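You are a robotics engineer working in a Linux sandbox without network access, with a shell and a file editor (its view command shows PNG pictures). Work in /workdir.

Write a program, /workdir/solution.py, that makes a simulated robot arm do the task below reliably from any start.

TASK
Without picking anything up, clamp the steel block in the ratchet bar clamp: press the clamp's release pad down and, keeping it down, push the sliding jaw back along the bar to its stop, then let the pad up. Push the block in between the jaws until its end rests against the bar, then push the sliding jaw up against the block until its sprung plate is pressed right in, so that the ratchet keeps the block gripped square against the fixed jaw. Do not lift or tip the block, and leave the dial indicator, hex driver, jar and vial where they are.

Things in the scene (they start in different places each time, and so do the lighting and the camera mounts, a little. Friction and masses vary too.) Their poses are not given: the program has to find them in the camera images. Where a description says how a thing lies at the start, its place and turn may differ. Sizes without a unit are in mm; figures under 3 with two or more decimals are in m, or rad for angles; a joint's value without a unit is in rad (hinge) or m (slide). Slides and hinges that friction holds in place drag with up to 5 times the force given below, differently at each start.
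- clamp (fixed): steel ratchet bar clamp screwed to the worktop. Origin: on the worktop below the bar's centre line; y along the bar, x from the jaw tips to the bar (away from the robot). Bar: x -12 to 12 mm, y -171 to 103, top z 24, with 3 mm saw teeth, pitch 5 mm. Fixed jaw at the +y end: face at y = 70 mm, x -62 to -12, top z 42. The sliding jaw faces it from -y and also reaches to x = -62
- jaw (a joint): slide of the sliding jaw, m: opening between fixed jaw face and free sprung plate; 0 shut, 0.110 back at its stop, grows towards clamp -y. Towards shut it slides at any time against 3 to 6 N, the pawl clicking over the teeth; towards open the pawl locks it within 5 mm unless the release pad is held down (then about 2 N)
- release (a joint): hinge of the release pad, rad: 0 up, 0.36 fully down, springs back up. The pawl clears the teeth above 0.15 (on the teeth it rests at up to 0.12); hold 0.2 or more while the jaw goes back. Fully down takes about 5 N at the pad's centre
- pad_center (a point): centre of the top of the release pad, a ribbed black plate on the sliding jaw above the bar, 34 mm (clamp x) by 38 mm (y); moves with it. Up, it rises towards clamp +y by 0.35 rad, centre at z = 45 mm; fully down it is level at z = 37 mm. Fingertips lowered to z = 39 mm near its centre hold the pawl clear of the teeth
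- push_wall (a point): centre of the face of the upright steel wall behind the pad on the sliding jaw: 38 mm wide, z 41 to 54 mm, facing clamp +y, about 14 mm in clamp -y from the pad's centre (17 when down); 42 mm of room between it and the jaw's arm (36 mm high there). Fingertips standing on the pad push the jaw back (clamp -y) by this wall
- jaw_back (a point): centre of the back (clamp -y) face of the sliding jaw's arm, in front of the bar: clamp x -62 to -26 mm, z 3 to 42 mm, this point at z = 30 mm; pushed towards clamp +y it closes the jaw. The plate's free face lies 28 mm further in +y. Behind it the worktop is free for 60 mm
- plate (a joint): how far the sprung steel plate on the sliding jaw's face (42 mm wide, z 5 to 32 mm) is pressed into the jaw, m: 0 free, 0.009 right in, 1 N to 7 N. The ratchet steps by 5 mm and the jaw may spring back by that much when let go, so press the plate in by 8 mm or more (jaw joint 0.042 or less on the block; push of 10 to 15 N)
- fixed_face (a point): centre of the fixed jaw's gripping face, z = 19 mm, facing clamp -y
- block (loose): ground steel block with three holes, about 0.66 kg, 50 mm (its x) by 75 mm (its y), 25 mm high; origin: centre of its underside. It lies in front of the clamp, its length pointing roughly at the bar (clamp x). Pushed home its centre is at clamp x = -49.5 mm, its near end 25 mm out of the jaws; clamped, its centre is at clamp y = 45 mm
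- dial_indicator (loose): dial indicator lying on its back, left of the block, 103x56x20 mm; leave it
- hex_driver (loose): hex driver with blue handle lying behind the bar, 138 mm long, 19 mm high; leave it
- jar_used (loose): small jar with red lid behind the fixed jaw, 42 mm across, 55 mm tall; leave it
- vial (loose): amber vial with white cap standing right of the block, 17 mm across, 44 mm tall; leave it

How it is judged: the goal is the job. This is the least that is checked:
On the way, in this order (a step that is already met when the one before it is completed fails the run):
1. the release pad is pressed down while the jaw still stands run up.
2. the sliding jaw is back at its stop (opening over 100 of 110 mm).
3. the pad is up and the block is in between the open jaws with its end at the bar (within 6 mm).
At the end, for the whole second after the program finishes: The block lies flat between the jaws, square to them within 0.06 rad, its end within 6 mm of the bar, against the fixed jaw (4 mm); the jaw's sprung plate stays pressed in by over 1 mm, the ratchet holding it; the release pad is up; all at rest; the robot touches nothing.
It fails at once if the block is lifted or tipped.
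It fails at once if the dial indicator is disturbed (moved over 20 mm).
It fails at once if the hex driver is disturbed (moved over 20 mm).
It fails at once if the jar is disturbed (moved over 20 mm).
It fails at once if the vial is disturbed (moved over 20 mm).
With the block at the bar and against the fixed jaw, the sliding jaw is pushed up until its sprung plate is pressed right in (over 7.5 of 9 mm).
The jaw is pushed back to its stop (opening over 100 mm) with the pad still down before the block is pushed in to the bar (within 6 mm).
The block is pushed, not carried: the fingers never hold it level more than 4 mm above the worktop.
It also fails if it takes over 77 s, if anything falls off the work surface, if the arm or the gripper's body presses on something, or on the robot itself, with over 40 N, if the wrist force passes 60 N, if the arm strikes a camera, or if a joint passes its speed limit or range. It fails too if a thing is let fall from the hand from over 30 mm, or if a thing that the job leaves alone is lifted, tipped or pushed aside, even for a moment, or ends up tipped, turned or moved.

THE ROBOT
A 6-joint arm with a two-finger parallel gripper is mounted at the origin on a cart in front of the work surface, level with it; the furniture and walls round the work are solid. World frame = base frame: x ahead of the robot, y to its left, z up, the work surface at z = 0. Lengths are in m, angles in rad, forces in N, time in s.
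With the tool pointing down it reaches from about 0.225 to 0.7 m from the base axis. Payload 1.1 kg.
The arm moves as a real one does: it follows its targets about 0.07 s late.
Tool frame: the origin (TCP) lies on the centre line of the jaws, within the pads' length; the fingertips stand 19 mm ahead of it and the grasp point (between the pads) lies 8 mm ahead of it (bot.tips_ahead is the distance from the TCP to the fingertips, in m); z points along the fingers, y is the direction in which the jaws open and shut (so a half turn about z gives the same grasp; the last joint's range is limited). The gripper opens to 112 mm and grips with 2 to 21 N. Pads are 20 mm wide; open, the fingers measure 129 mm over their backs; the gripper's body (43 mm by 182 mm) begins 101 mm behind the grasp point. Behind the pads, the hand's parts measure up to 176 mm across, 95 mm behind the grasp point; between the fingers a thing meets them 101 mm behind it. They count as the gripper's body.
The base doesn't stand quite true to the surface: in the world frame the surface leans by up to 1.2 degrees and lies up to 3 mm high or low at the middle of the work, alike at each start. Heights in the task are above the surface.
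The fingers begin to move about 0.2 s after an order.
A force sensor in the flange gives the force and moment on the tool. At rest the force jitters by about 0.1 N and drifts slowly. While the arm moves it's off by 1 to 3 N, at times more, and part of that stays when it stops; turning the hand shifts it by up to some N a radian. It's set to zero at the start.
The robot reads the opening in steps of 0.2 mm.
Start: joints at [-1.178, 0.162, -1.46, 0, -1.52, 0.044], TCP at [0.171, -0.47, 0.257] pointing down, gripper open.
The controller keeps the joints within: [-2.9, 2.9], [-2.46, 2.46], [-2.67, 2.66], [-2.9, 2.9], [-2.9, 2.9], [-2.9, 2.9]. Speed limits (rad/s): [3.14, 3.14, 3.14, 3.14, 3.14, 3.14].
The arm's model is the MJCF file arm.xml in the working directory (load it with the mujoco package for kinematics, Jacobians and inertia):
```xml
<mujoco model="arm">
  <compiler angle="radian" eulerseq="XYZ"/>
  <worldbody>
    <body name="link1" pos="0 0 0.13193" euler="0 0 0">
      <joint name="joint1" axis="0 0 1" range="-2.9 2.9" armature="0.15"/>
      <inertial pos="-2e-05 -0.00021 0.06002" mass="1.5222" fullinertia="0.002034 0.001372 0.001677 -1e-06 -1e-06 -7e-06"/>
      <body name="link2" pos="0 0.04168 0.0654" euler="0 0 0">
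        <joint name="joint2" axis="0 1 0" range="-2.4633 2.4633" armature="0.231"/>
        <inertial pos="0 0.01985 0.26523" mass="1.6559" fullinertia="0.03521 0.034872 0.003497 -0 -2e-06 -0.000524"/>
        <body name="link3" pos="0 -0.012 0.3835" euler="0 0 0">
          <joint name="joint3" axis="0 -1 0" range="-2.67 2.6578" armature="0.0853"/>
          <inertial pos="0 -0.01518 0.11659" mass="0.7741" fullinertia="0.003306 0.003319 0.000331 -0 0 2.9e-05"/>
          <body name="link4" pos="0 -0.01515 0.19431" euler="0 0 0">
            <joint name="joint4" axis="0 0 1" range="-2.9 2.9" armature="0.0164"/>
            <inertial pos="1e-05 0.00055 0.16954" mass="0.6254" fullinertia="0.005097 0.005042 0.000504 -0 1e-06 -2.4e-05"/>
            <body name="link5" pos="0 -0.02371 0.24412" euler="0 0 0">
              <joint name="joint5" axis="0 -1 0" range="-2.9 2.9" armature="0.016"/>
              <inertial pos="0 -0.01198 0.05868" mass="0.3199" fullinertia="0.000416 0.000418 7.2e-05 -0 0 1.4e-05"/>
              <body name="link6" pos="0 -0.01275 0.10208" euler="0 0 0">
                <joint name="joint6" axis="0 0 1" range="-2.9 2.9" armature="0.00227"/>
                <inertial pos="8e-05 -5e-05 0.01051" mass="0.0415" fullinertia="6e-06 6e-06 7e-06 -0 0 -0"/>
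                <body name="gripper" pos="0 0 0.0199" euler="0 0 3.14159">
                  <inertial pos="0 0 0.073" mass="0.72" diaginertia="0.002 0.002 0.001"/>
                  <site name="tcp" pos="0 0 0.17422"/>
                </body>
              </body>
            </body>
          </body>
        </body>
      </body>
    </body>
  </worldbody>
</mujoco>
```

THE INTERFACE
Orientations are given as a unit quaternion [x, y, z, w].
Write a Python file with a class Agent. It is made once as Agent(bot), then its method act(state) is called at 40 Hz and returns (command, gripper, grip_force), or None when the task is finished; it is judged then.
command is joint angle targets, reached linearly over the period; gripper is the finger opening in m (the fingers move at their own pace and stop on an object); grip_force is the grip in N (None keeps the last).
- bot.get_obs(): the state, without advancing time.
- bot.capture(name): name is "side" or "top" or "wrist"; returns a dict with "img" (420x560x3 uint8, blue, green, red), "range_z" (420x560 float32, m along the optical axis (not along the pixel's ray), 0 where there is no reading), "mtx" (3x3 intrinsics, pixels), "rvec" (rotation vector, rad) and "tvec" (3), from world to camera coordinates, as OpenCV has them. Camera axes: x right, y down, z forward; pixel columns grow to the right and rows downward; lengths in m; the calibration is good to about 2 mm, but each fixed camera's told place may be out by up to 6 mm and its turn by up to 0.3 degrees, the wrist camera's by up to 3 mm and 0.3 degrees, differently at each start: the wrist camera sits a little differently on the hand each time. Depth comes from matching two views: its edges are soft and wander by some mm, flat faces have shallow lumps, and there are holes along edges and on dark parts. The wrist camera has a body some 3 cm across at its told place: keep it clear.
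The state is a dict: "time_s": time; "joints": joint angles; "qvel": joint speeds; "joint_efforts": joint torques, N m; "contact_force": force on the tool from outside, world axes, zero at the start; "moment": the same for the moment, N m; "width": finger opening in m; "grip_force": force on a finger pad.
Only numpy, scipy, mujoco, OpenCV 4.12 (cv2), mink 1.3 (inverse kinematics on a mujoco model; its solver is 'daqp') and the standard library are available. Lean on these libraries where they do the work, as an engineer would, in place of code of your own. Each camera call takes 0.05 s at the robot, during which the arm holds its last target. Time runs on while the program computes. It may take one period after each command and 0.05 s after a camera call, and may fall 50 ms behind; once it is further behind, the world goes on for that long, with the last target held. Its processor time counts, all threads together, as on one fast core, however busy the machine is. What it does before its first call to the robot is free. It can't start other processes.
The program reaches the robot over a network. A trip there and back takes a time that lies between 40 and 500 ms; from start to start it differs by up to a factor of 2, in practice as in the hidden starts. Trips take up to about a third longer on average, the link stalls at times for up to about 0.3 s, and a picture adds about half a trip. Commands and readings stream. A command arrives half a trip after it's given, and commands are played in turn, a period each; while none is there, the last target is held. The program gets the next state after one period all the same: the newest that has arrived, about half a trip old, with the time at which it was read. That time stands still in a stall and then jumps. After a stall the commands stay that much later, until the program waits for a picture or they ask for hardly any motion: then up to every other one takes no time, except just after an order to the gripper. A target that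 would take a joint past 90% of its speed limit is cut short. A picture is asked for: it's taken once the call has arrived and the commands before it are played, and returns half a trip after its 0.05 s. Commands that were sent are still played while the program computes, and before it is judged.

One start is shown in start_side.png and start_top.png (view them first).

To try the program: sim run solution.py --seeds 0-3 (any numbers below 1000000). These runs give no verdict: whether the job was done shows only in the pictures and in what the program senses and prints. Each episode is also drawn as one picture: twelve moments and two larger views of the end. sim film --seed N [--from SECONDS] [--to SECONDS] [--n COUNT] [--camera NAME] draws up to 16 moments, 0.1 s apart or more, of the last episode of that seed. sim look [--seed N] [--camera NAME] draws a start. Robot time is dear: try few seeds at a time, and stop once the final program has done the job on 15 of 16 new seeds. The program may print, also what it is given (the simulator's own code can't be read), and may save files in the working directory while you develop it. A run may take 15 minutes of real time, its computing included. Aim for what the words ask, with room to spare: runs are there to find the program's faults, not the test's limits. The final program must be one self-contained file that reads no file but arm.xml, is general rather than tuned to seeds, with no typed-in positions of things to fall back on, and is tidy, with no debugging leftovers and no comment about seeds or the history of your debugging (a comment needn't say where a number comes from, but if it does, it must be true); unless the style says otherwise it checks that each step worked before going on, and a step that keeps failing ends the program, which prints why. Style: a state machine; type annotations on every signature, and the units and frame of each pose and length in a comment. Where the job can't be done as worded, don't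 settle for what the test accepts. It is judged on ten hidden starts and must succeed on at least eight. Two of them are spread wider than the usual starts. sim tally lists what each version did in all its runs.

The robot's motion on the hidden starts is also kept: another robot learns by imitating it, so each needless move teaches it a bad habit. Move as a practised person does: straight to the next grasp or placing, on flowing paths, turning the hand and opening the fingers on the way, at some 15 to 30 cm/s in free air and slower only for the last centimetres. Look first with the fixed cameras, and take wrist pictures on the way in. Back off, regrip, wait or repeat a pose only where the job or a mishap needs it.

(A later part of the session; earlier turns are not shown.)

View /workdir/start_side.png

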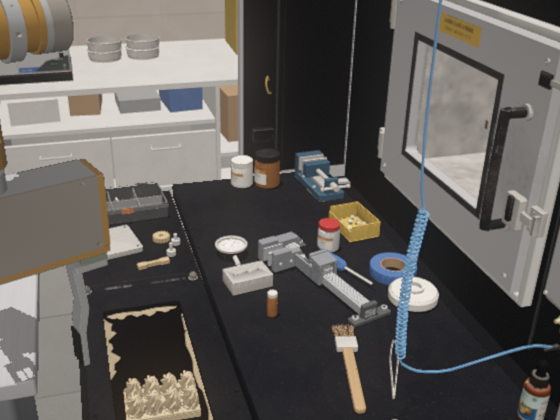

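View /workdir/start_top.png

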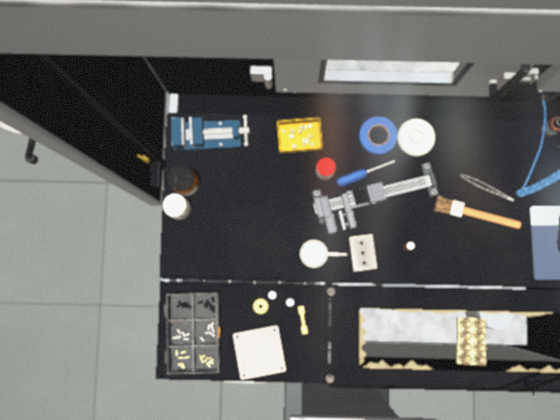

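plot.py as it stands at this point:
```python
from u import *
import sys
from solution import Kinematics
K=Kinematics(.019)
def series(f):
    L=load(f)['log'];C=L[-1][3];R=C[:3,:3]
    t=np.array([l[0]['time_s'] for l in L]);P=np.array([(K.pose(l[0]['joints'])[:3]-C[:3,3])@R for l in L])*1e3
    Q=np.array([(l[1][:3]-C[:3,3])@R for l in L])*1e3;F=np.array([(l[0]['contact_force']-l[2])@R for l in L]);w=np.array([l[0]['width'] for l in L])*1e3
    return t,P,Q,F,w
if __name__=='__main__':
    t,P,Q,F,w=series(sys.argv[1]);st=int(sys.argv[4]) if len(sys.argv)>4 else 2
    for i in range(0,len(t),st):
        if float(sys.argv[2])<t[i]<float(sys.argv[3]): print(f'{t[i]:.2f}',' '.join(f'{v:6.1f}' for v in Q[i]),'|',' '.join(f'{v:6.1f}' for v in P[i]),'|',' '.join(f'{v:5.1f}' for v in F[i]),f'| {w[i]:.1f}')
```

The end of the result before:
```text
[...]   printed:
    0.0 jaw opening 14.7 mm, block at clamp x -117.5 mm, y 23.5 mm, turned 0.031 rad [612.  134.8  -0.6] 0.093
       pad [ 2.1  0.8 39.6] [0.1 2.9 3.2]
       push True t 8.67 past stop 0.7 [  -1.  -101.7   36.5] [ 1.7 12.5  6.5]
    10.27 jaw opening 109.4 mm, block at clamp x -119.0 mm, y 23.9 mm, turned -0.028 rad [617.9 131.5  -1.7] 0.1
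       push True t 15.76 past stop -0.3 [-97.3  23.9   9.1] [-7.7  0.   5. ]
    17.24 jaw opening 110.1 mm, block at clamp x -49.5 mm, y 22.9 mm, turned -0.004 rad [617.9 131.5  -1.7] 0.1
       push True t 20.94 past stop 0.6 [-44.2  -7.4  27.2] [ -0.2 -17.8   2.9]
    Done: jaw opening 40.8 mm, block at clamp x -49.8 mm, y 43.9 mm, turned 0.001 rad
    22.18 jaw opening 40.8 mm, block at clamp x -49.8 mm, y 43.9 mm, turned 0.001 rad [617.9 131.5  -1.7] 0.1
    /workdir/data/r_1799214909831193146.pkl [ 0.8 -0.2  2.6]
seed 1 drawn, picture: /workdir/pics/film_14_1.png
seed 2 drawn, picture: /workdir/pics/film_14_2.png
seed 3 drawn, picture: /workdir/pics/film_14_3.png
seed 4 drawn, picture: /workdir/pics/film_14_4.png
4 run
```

```bash
cd /workdir; python plot.py data/r_1799214909099319550.pkl 4.5 23 4; sim film --seed 2 --from 9.4 --to 17 --n 16 --camera wrist
```

View /workdir/pics/film_14_1.png

```text
4.51  -17.7    4.8  102.6 |  -33.0  -14.3  106.7 |   1.6   5.0  -0.1 | 0.4
4.62  -17.6    4.8  102.5 |  -24.6    0.6  103.6 |   0.7  -0.0  -0.4 | 0.4
5.22  -16.5    4.2   99.6 |  -18.1    5.0  102.6 |  -0.1   0.3  -0.1 | 0.4
5.32  -11.8    2.2   87.9 |  -18.1    4.7  102.6 |  -0.1   0.3   0.3 | 0.4
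5.41   -5.5   -0.6   71.8 |  -18.2    4.6  102.5 |  -0.2   0.1  -0.1 | 0.4
5.53   -1.1   -2.6   59.3 |  -17.2    3.9   99.4 |  -0.1   0.2   0.9 | 0.4
5.62   -0.0   -3.0   53.3 |  -11.7    2.1   87.4 |  -0.9   0.5   0.1 | 0.4
5.72    0.0   -3.0   49.3 |   -6.1   -0.8   71.7 |  -0.7  -0.1  -1.5 | 0.4
5.82    0.0   -3.0   45.3 |   -0.1   -3.0   58.3 |   0.6   0.4  -2.0 | 0.4
5.92    0.0   -3.0   41.3 |    2.0   -5.4   53.3 |  -0.8   0.6  -0.9 | 0.4
6.02    0.0   -3.0   37.9 |    3.3   -5.6   50.9 |  -0.4   0.5  -0.6 | 0.4
6.12    0.0   -3.0   36.6 |    2.4   -4.0   47.3 |  -0.1   0.2  -0.6 | 0.4
6.22    0.0   -3.0   36.5 |    1.1   -2.1   43.6 |   0.0  -0.4   1.6 | 0.4
6.32    0.0   -3.0   36.5 |    1.1   -1.4   41.5 |  -0.7  -0.1   2.0 | 0.4
6.40    0.0   -3.2   36.5 |    1.1   -1.0   39.5 |  -1.0   0.8   3.2 | 0.4
6.53    0.0   -5.0   36.5 |    1.1   -0.8   38.5 |  -0.0   0.9   3.2 | 0.4
6.62    0.0   -9.5   36.5 |    1.1   -0.8   38.3 |   0.1   1.6   3.4 | 0.4
6.72    0.0  -15.9   36.5 |    1.1   -0.7   38.1 |   1.0   2.0   4.0 | 0.4
6.83    0.0  -22.9   36.5 |    0.9   -1.0   37.5 |   1.3   3.9   4.4 | 0.4
6.92    0.0  -29.9   36.5 |    0.0   -4.0   36.5 |   0.9   4.5   5.2 | 0.4
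7.02   -0.0  -36.9   36.5 |   -0.4   -8.7   36.5 |   0.6   6.1   5.9 | 0.4
7.12    0.0  -43.9   36.5 |   -0.4  -14.6   36.5 |   0.3   7.4   5.8 | 0.4
7.22    0.0  -50.9   36.5 |   -0.4  -21.4   36.5 |   0.7   6.4   4.8 | 0.4
7.33    0.0  -57.9   36.5 |   -0.4  -28.4   36.5 |   0.4   6.6   5.5 | 0.4
7.42    0.0  -64.9   36.5 |   -0.4  -35.3   36.5 |   0.1   6.7   5.2 | 0.4
7.53   -0.0  -71.9   36.5 |   -0.4  -42.3   36.5 |  -0.0   6.9   5.3 | 0.4
7.60   -0.0  -78.9   36.5 |   -0.4  -47.5   36.5 |   0.7   7.2   5.1 | 0.4
7.72    0.0  -85.9   36.5 |   -0.4  -56.3   36.5 |   1.0   6.8   5.7 | 0.4
7.83    0.0  -92.9   36.5 |   -0.3  -63.3   36.4 |   0.1   7.6   6.2 | 0.4
7.92    0.0  -99.6   36.5 |   -0.3  -69.7   36.4 |  -0.2   6.4   5.6 | 0.4
8.03    0.0 -104.9   36.5 |   -0.3  -77.3   36.4 |   0.2   7.5   5.6 | 0.4
8.12    0.0 -108.4   36.5 |   -0.3  -83.7   36.4 |   0.2   7.1   6.1 | 0.4
8.22   -0.0 -110.3   36.5 |   -0.3  -91.1   36.4 |  -0.0   7.0   5.6 | 0.4
8.30   -0.0 -111.8   36.5 |   -0.3  -95.5   36.4 |  -0.2   6.6   6.3 | 0.4
8.42   -0.0 -113.4   36.5 |   -0.3 -100.4   36.4 |   0.1   6.6   6.1 | 0.4
8.52   -0.0 -114.9   36.5 |   -0.3 -101.5   36.4 |  -0.3   8.4   5.9 | 0.4
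8.62   -0.0 -116.4   36.5 |   -0.3 -101.5   36.4 |   0.5   9.3   5.5 | 0.4
8.72    0.0 -117.9   36.5 |   -0.3 -101.5   36.4 |   0.2  10.5   5.0 | 0.4
8.82    0.0 -119.4   36.5 |   -0.3 -101.5   36.4 |   0.4  11.5   5.1 | 0.4
8.92    0.0 -120.9   36.5 |   -0.3 -101.5   36.5 |   0.4  12.7   4.8 | 0.4
9.02    0.0 -120.4   36.5 |   -0.3 -101.5   36.5 |   0.9  13.6   4.4 | 0.4
9.12    0.0 -117.4   36.5 |   -0.3 -101.5   36.5 |   0.8  14.8   4.3 | 0.4
9.22   -0.0 -111.2   36.5 |   -0.3 -101.5   36.5 |   1.4  15.4   4.3 | 0.4
9.30   -0.0 -104.8   38.1 |   -0.3 -101.5   36.5 |   1.4  15.4   4.4 | 0.4
9.43   -0.0 -101.2   46.8 |   -0.3 -101.5   36.5 |   1.7  13.2   3.7 | 0.4
9.53   -0.5 -100.2   62.5 |   -0.3 -101.4   36.5 |   2.2   7.3   3.0 | 0.4
9.61   -6.9  -95.7   75.4 |   -0.4 -101.4   36.9 |   2.5   3.9   2.1 | 0.4
9.72  -24.2  -83.6   79.7 |   -2.2 -101.5   40.8 |   3.9   2.4  -2.4 | 0.4
9.82  -46.6  -67.9   80.0 |   -6.4 -101.5   51.0 |   0.8   3.1  -3.8 | 0.4
9.93  -69.4  -52.0   80.0 |   -7.7 -103.0   68.2 |   0.1   0.0  -0.7 | 0.4
10.02  -92.1  -36.2   80.0 |  -17.2  -94.8   79.1 |   0.2   1.9  -0.2 | 4.2
10.12 -114.8  -20.3   80.0 |  -38.8  -78.6   80.6 |   0.4  -0.3  -0.1 | 15.8
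10.22 -137.5   -4.5   80.0 |  -61.9  -61.4   80.5 |   0.5  -0.9  -0.1 | 19.5
10.32 -156.5    8.9   80.0 |  -85.4  -42.9   80.5 |   0.3   0.3  -0.3 | 19.9
10.43 -165.3   14.9   80.0 | -109.8  -25.9   80.6 |  -0.0   0.3  -0.0 | 19.9
10.53 -166.3   15.7   80.0 | -132.4   -9.9   80.7 |  -0.5  -0.4  -0.8 | 19.9
11.08 -166.4   15.7   79.8 | -166.1   14.8   80.1 |  -0.2   0.2   0.5 | 19.9
11.18 -166.9   15.4   78.4 | -166.2   15.1   80.0 |   0.1  -0.1  -0.0 | 19.9
11.29 -168.0   14.9   75.0 | -166.3   15.3   79.9 |   0.3  -0.5  -0.0 | 19.9
11.38 -169.4   14.2   69.6 | -166.4   15.5   79.7 |   0.4  -0.2   0.2 | 19.9
11.49 -170.9   13.6   62.5 | -166.7   15.5   78.3 |   0.1  -0.4   0.0 | 19.9
11.59 -171.9   13.1   54.6 | -167.4   15.3   75.2 |  -0.6  -0.1   0.3 | 19.9
11.68 -172.3   12.9   46.7 | -168.6   14.8   71.1 |  -0.7  -0.7  -0.2 | 19.9
11.79 -172.4   12.9   39.3 | -170.8   13.7   64.4 |  -0.4   0.0   0.3 | 19.9
11.88 -172.4   12.9   33.0 | -171.8   13.2   57.5 |  -0.5  -0.1   0.3 | 19.9
11.98 -172.4   12.9   28.0 | -172.3   13.0   48.9 |  -0.1  -0.7   0.2 | 19.9
12.08 -172.4   12.9   24.1 | -172.5   12.8   41.0 |  -0.1  -0.2  -0.3 | 19.9
12.19 -172.4   12.9   20.7 | -172.6   12.8   33.6 |  -0.7   0.5   0.3 | 19.9
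12.29 -172.4   12.9   17.6 | -172.5   12.8   28.4 |  -0.4   0.1   0.9 | 19.9
12.38 -172.3   12.9   14.6 | -172.5   12.8   24.6 |  -0.4  -0.3  -0.1 | 19.9
12.48 -172.0   12.9   12.1 | -172.4   12.9   21.2 |  -0.9   0.1   0.8 | 19.9
12.59 -171.2   13.0   10.3 | -172.4   12.9   18.0 |  -0.4   0.9   0.7 | 19.9
12.68 -169.9   13.2    9.4 | -172.3   12.9   15.3 |  -0.6   0.2   0.9 | 19.9
12.78 -168.3   13.4    9.0 | -172.1   13.0   12.8 |  -0.9   0.1   0.4 | 19.9
12.88 -166.5   13.7    9.0 | -171.7   13.2   10.5 |  -0.2   0.0   0.3 | 19.9
12.98 -164.5   13.9    9.0 | -171.8   13.1    8.5 |   0.0  -0.3   0.1 | 19.9
13.08 -162.2   14.3    9.0 | -171.1   12.8    7.4 |  -0.6   0.3   0.1 | 19.9
13.19 -159.7   14.6    9.0 | -168.2   13.5    8.0 |  -1.0  -0.1   0.0 | 19.9
13.29 -157.1   15.0    9.0 | -165.6   13.9    8.4 |  -0.5   0.4   0.2 | 19.9
13.38 -154.5   15.4    9.0 | -164.1   14.0    8.6 |  -2.3  -0.0   1.4 | 19.9
13.49 -151.9   15.8    9.0 | -161.1   14.6    8.6 |  -1.8   0.1   0.6 | 19.9
13.59 -149.4   16.2    9.0 | -158.4   15.0    8.6 |  -1.6  -0.6   0.1 | 19.9
13.69 -146.8   16.5    9.0 | -155.5   15.4    8.6 |  -1.5   0.1  -0.2 | 19.9
13.79 -144.3   16.9    9.0 | -152.8   15.8    8.6 |  -1.1   0.2  -1.0 | 19.9
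13.88 -141.7   17.3    9.0 | -150.4   16.1    8.6 |  -1.5  -0.2  -0.7 | 19.9
13.98 -139.1   17.7    9.0 | -147.8   16.4    8.6 |  -1.6   0.1  -0.3 | 19.9
14.09 -136.6   18.1    9.0 | -145.0   16.7    8.6 |  -1.6  -0.0  -0.4 | 19.9
14.19 -134.0   18.4    9.0 | -142.4   17.1    8.6 |  -1.0  -0.3  -0.2 | 19.9
14.29 -131.5   18.8    9.0 | -139.7   17.5    8.7 |  -1.7   0.3  -0.5 | 19.9
14.38 -128.9   19.2    9.0 | -137.3   17.9    8.8 |  -2.1  -0.6  -0.9 | 19.9
14.49 -126.3   19.6    9.0 | -134.5   18.3    8.9 |  -1.7  -0.1  -0.8 | 19.9
14.58 -123.7   19.9    9.0 | -132.1   18.7    8.9 |  -1.7   0.1  -1.2 | 19.9
14.69 -120.9   20.1    9.0 | -129.3   19.1    8.9 |  -1.3  -0.5  -1.1 | 19.9
14.79 -118.0   20.2    9.0 | -126.8   19.5    8.9 |  -1.1  -0.8  -0.9 | 19.9
14.89 -115.0   20.2    9.0 | -124.1   19.8    9.0 |  -1.4  -0.3  -1.2 | 19.9
14.99 -112.0   20.2    9.0 | -121.4   20.0    9.0 |  -1.4  -0.6  -0.7 | 19.9
15.07 -109.0   20.2    9.0 | -119.0   20.2    9.0 |  -1.2  -0.6  -0.9 | 19.9
15.18 -105.9   20.2    9.0 | -115.8   20.2    9.0 |  -1.5  -0.8  -1.1 | 19.9
15.29 -102.9   20.2    9.0 | -112.4   20.2    9.0 |  -1.6  -0.3  -1.3 | 19.9
15.39  -99.9   20.2    9.0 | -109.4   20.2    9.0 |  -1.4  -0.7  -0.8 | 19.9
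15.49  -97.6   20.2    9.0 | -106.4   20.2    9.0 |  -1.3  -0.8  -0.8 | 19.9
15.53  -96.8   20.2    9.0 | -105.1   20.2    9.0 |  -1.5  -0.4  -1.2 | 19.9
15.68  -96.2   20.2    9.0 | -100.6   20.2    9.0 |  -1.8  -0.2  -1.2 | 19.9
15.79  -95.6   20.2    9.0 |  -98.5   20.2    9.2 |  -1.9  -0.4  -0.4 | 19.9
15.89  -95.1   20.2    9.0 |  -97.4   20.2    9.2 |  -2.9  -0.4  -0.6 | 19.9
15.99  -94.5   20.2    9.0 |  -97.4   20.2    9.2 |  -4.0  -1.0   0.9 | 19.9
16.09  -94.0   20.2    9.0 |  -97.3   20.2    9.2 |  -5.7  -1.3   2.0 | 19.9
16.18  -93.4   20.2    9.0 |  -97.3   20.2    9.2 |  -6.9  -1.2   3.4 | 19.9
16.29  -93.2   20.2    9.0 |  -97.3   20.2    9.2 |  -7.7  -1.4   4.1 | 19.9
16.38  -94.7   20.2    9.0 |  -97.3   20.1    9.2 |  -8.3  -1.7   4.4 | 19.9
16.49  -99.5   20.2    9.0 |  -97.3   20.1    9.2 |  -9.4  -1.7   5.3 | 19.9
16.58 -105.9   20.2    9.9 |  -97.3   20.1    9.2 |  -9.7  -2.0   5.4 | 19.9
16.69 -110.2   20.2   16.9 |  -97.3   20.1    9.2 |  -9.6  -2.1   5.7 | 19.9
16.79 -111.3   20.2   32.1 |  -97.4   20.2    9.2 |  -4.8  -1.8   2.5 | 19.9
16.89 -111.3   20.2   50.0 |  -97.8   21.0    9.4 |   1.7   0.2  -0.8 | 19.9
16.98 -109.6   17.3   66.0 | -105.6   19.4   12.8 |  -0.6  -1.0   0.0 | 19.9
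17.09 -101.6    3.9   74.6 | -110.1   19.5   25.1 |  -0.3  -0.6  -1.0 | 19.9
17.18  -88.3  -18.5   76.9 | -112.4   18.6   40.5 |  -1.0  -0.1  -0.7 | 19.9
17.29  -73.9  -42.5   78.0 | -111.5   18.7   59.6 |  -0.4  -0.5  -0.1 | 19.9
17.38  -60.3  -65.5   79.1 | -106.6   11.8   71.2 |  -1.3   0.5  -0.6 | 19.9
17.49  -51.4  -80.3   79.8 |  -93.7   -9.0   77.0 |  -0.1  -0.4  -0.1 | 14.7
17.59  -49.1  -84.3   80.0 |  -79.4  -33.3   79.5 |  -0.2   0.3  -0.0 | 3.3
17.68  -49.0  -84.4   80.0 |  -66.4  -55.6   80.6 |  -1.0  -0.4  -0.1 | 0.4
18.25  -48.5  -84.4   78.4 |  -49.6  -82.4   80.1 |   0.5  -1.0   0.3 | 0.4
18.34  -46.2  -84.8   68.4 |  -49.7  -82.1   80.0 |   0.3  -0.4   0.1 | 0.4
18.45  -44.2  -85.0   52.7 |  -49.7  -82.1   79.9 |  -0.4  -0.5   0.2 | 0.4
18.54  -44.0  -85.0   41.5 |  -49.8  -82.2   78.5 |  -0.2  -0.3   0.9 | 0.4
18.65  -44.0  -85.0   34.2 |  -44.8  -81.6   69.2 |   0.2   0.1   0.6 | 0.4
18.75  -44.0  -84.1   28.8 |  -42.4  -82.4   54.5 |   0.3  -0.3   0.6 | 0.4
18.85  -44.0  -81.1   27.1 |  -43.5  -83.8   41.7 |   0.8   0.2   0.0 | 0.4
18.94  -44.0  -76.4   27.0 |  -44.7  -84.6   34.7 |   0.2  -0.8  -0.1 | 0.4
19.03  -44.0  -70.1   27.0 |  -44.9  -84.7   29.7 |  -0.5  -0.6  -0.2 | 0.4
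19.15  -44.0  -63.2   27.0 |  -43.9  -83.8   27.0 |  -0.0  -0.8  -0.4 | 0.4
19.24  -44.0  -56.2   27.0 |  -44.1  -81.8   25.6 |   0.4  -0.4  -0.0 | 0.4
19.35  -44.0  -49.2   27.0 |  -45.2  -76.5   25.6 |   0.5  -2.9  -0.9 | 0.4
19.45  -44.0  -42.2   27.0 |  -45.3  -75.8   25.6 |  -1.4 -11.4   2.3 | 0.4
19.55  -44.0  -35.7   27.0 |  -45.3  -70.2   25.6 |  -2.2  -9.5   2.0 | 0.4
19.65  -44.0  -29.3   27.0 |  -45.4  -63.9   25.6 |  -3.3  -9.8   3.3 | 0.4
19.75  -44.0  -22.8   27.0 |  -45.4  -56.8   25.7 |  -3.6  -8.0   3.8 | 0.4
19.85  -44.0  -16.5   27.0 |  -45.4  -50.1   25.7 |  -2.8  -9.9   2.2 | 0.4
19.95  -44.0  -10.2   27.0 |  -45.4  -44.1   25.7 |  -3.0 -10.4   3.8 | 0.4
20.04  -44.0   -4.1   27.0 |  -45.4  -39.1   25.7 |  -4.0 -11.4   4.0 | 0.4
20.14  -44.0    0.9   27.0 |  -45.4  -32.9   25.7 |  -4.6  -8.4   3.8 | 0.4
20.25  -44.0    3.8   27.0 |  -45.4  -26.2   25.7 |  -3.2 -12.0   4.2 | 0.4
20.35  -44.0    5.6   27.0 |  -45.4  -20.0   25.7 |  -3.8 -10.2   3.5 | 0.4
20.44  -44.0    7.1   27.0 |  -45.4  -15.2   25.7 |  -3.2 -11.3   4.3 | 0.4
20.52  -44.0    8.6   27.0 |  -45.4  -13.1   25.7 |  -3.8 -11.7   5.1 | 0.4
20.65  -44.0   10.1   27.0 |  -45.5  -12.0   25.7 |  -4.2 -14.1   5.5 | 0.4
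20.75  -44.0   11.6   27.0 |  -45.5  -11.7   25.7 |  -4.9 -14.9   6.1 | 0.4
20.85  -44.0   13.1   27.0 |  -45.5  -11.1   25.7 |  -5.3 -15.5   6.3 | 0.4
20.94  -44.0   14.6   27.0 |  -45.5  -10.6   25.7 |  -5.5 -15.8   6.4 | 0.4
21.04  -44.0   16.1   27.0 |  -45.5   -9.9   25.7 |  -6.1 -16.5   7.2 | 0.4
21.15  -44.0   17.6   27.0 |  -45.5   -7.7   25.7 |  -5.6 -14.0   5.4 | 0.4
21.24  -44.0   19.1   27.0 |  -45.5   -7.5   25.7 |  -5.1 -17.4   7.0 | 0.4
21.34  -44.0   20.6   27.0 |  -45.5   -7.5   25.7 |  -6.2 -18.1   7.2 | 0.4
21.45  -44.0   22.1   27.0 |  -45.5   -7.5   25.7 |  -6.6 -19.4   8.2 | 0.4
21.55  -44.0   23.6   27.0 |  -45.6   -7.4   25.7 |  -7.0 -20.1   8.9 | 0.4
21.63  -44.0   25.1   27.0 |  -45.6   -7.4   25.7 |  -7.1 -21.6   9.6 | 0.4
21.73  -44.0   25.0   27.0 |  -45.6   -7.4   25.7 |  -7.8 -22.8  10.1 | 0.4
21.84  -44.0   19.3   27.0 |  -45.6   -7.4   25.7 |  -8.6 -23.5  10.6 | 0.4
21.95  -44.0    5.6   27.0 |  -45.6   -7.4   25.8 |  -8.8 -25.0  11.0 | 0.4
22.05  -44.0   -7.8   27.0 |  -45.7   -7.4   25.8 |  -8.9 -25.2  10.9 | 0.4
22.15  -44.2  -16.2   27.9 |  -45.5   -7.5   25.7 |  -8.3 -17.9   9.1 | 0.4
22.23  -45.9  -21.3   34.9 |  -45.1   -7.5   25.5 |  -5.0  -8.0   4.2 | 0.4
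22.35  -49.5  -24.1   49.6 |  -42.4   -9.3   25.1 |  -0.1  -0.3   0.3 | 0.4
22.44  -53.6  -26.2   66.9 |  -42.9  -13.6   26.5 |   0.6  -0.2  -0.2 | 0.4
22.55  -57.8  -28.3   84.3 |  -46.5  -18.6   33.4 |   0.2  -0.1  -1.4 | 0.4
22.62  -61.6  -30.2  100.0 |  -49.0  -21.1   44.4 |  -0.4  -0.5  -0.5 | 0.4
22.75  -63.6  -31.2  108.5 |  -54.0  -23.9   66.7 |   1.0  -0.4  -0.4 | 0.4
22.85  -64.0  -31.4  110.0 |  -60.4  -25.7   83.3 |   0.3   0.9  -0.7 | 0.4
22.95  -64.0  -31.4  110.0 |  -64.4  -28.9   99.2 |   0.1   0.7   1.3 | 0.4
picture: /workdir/pics/part_0_2.png
```

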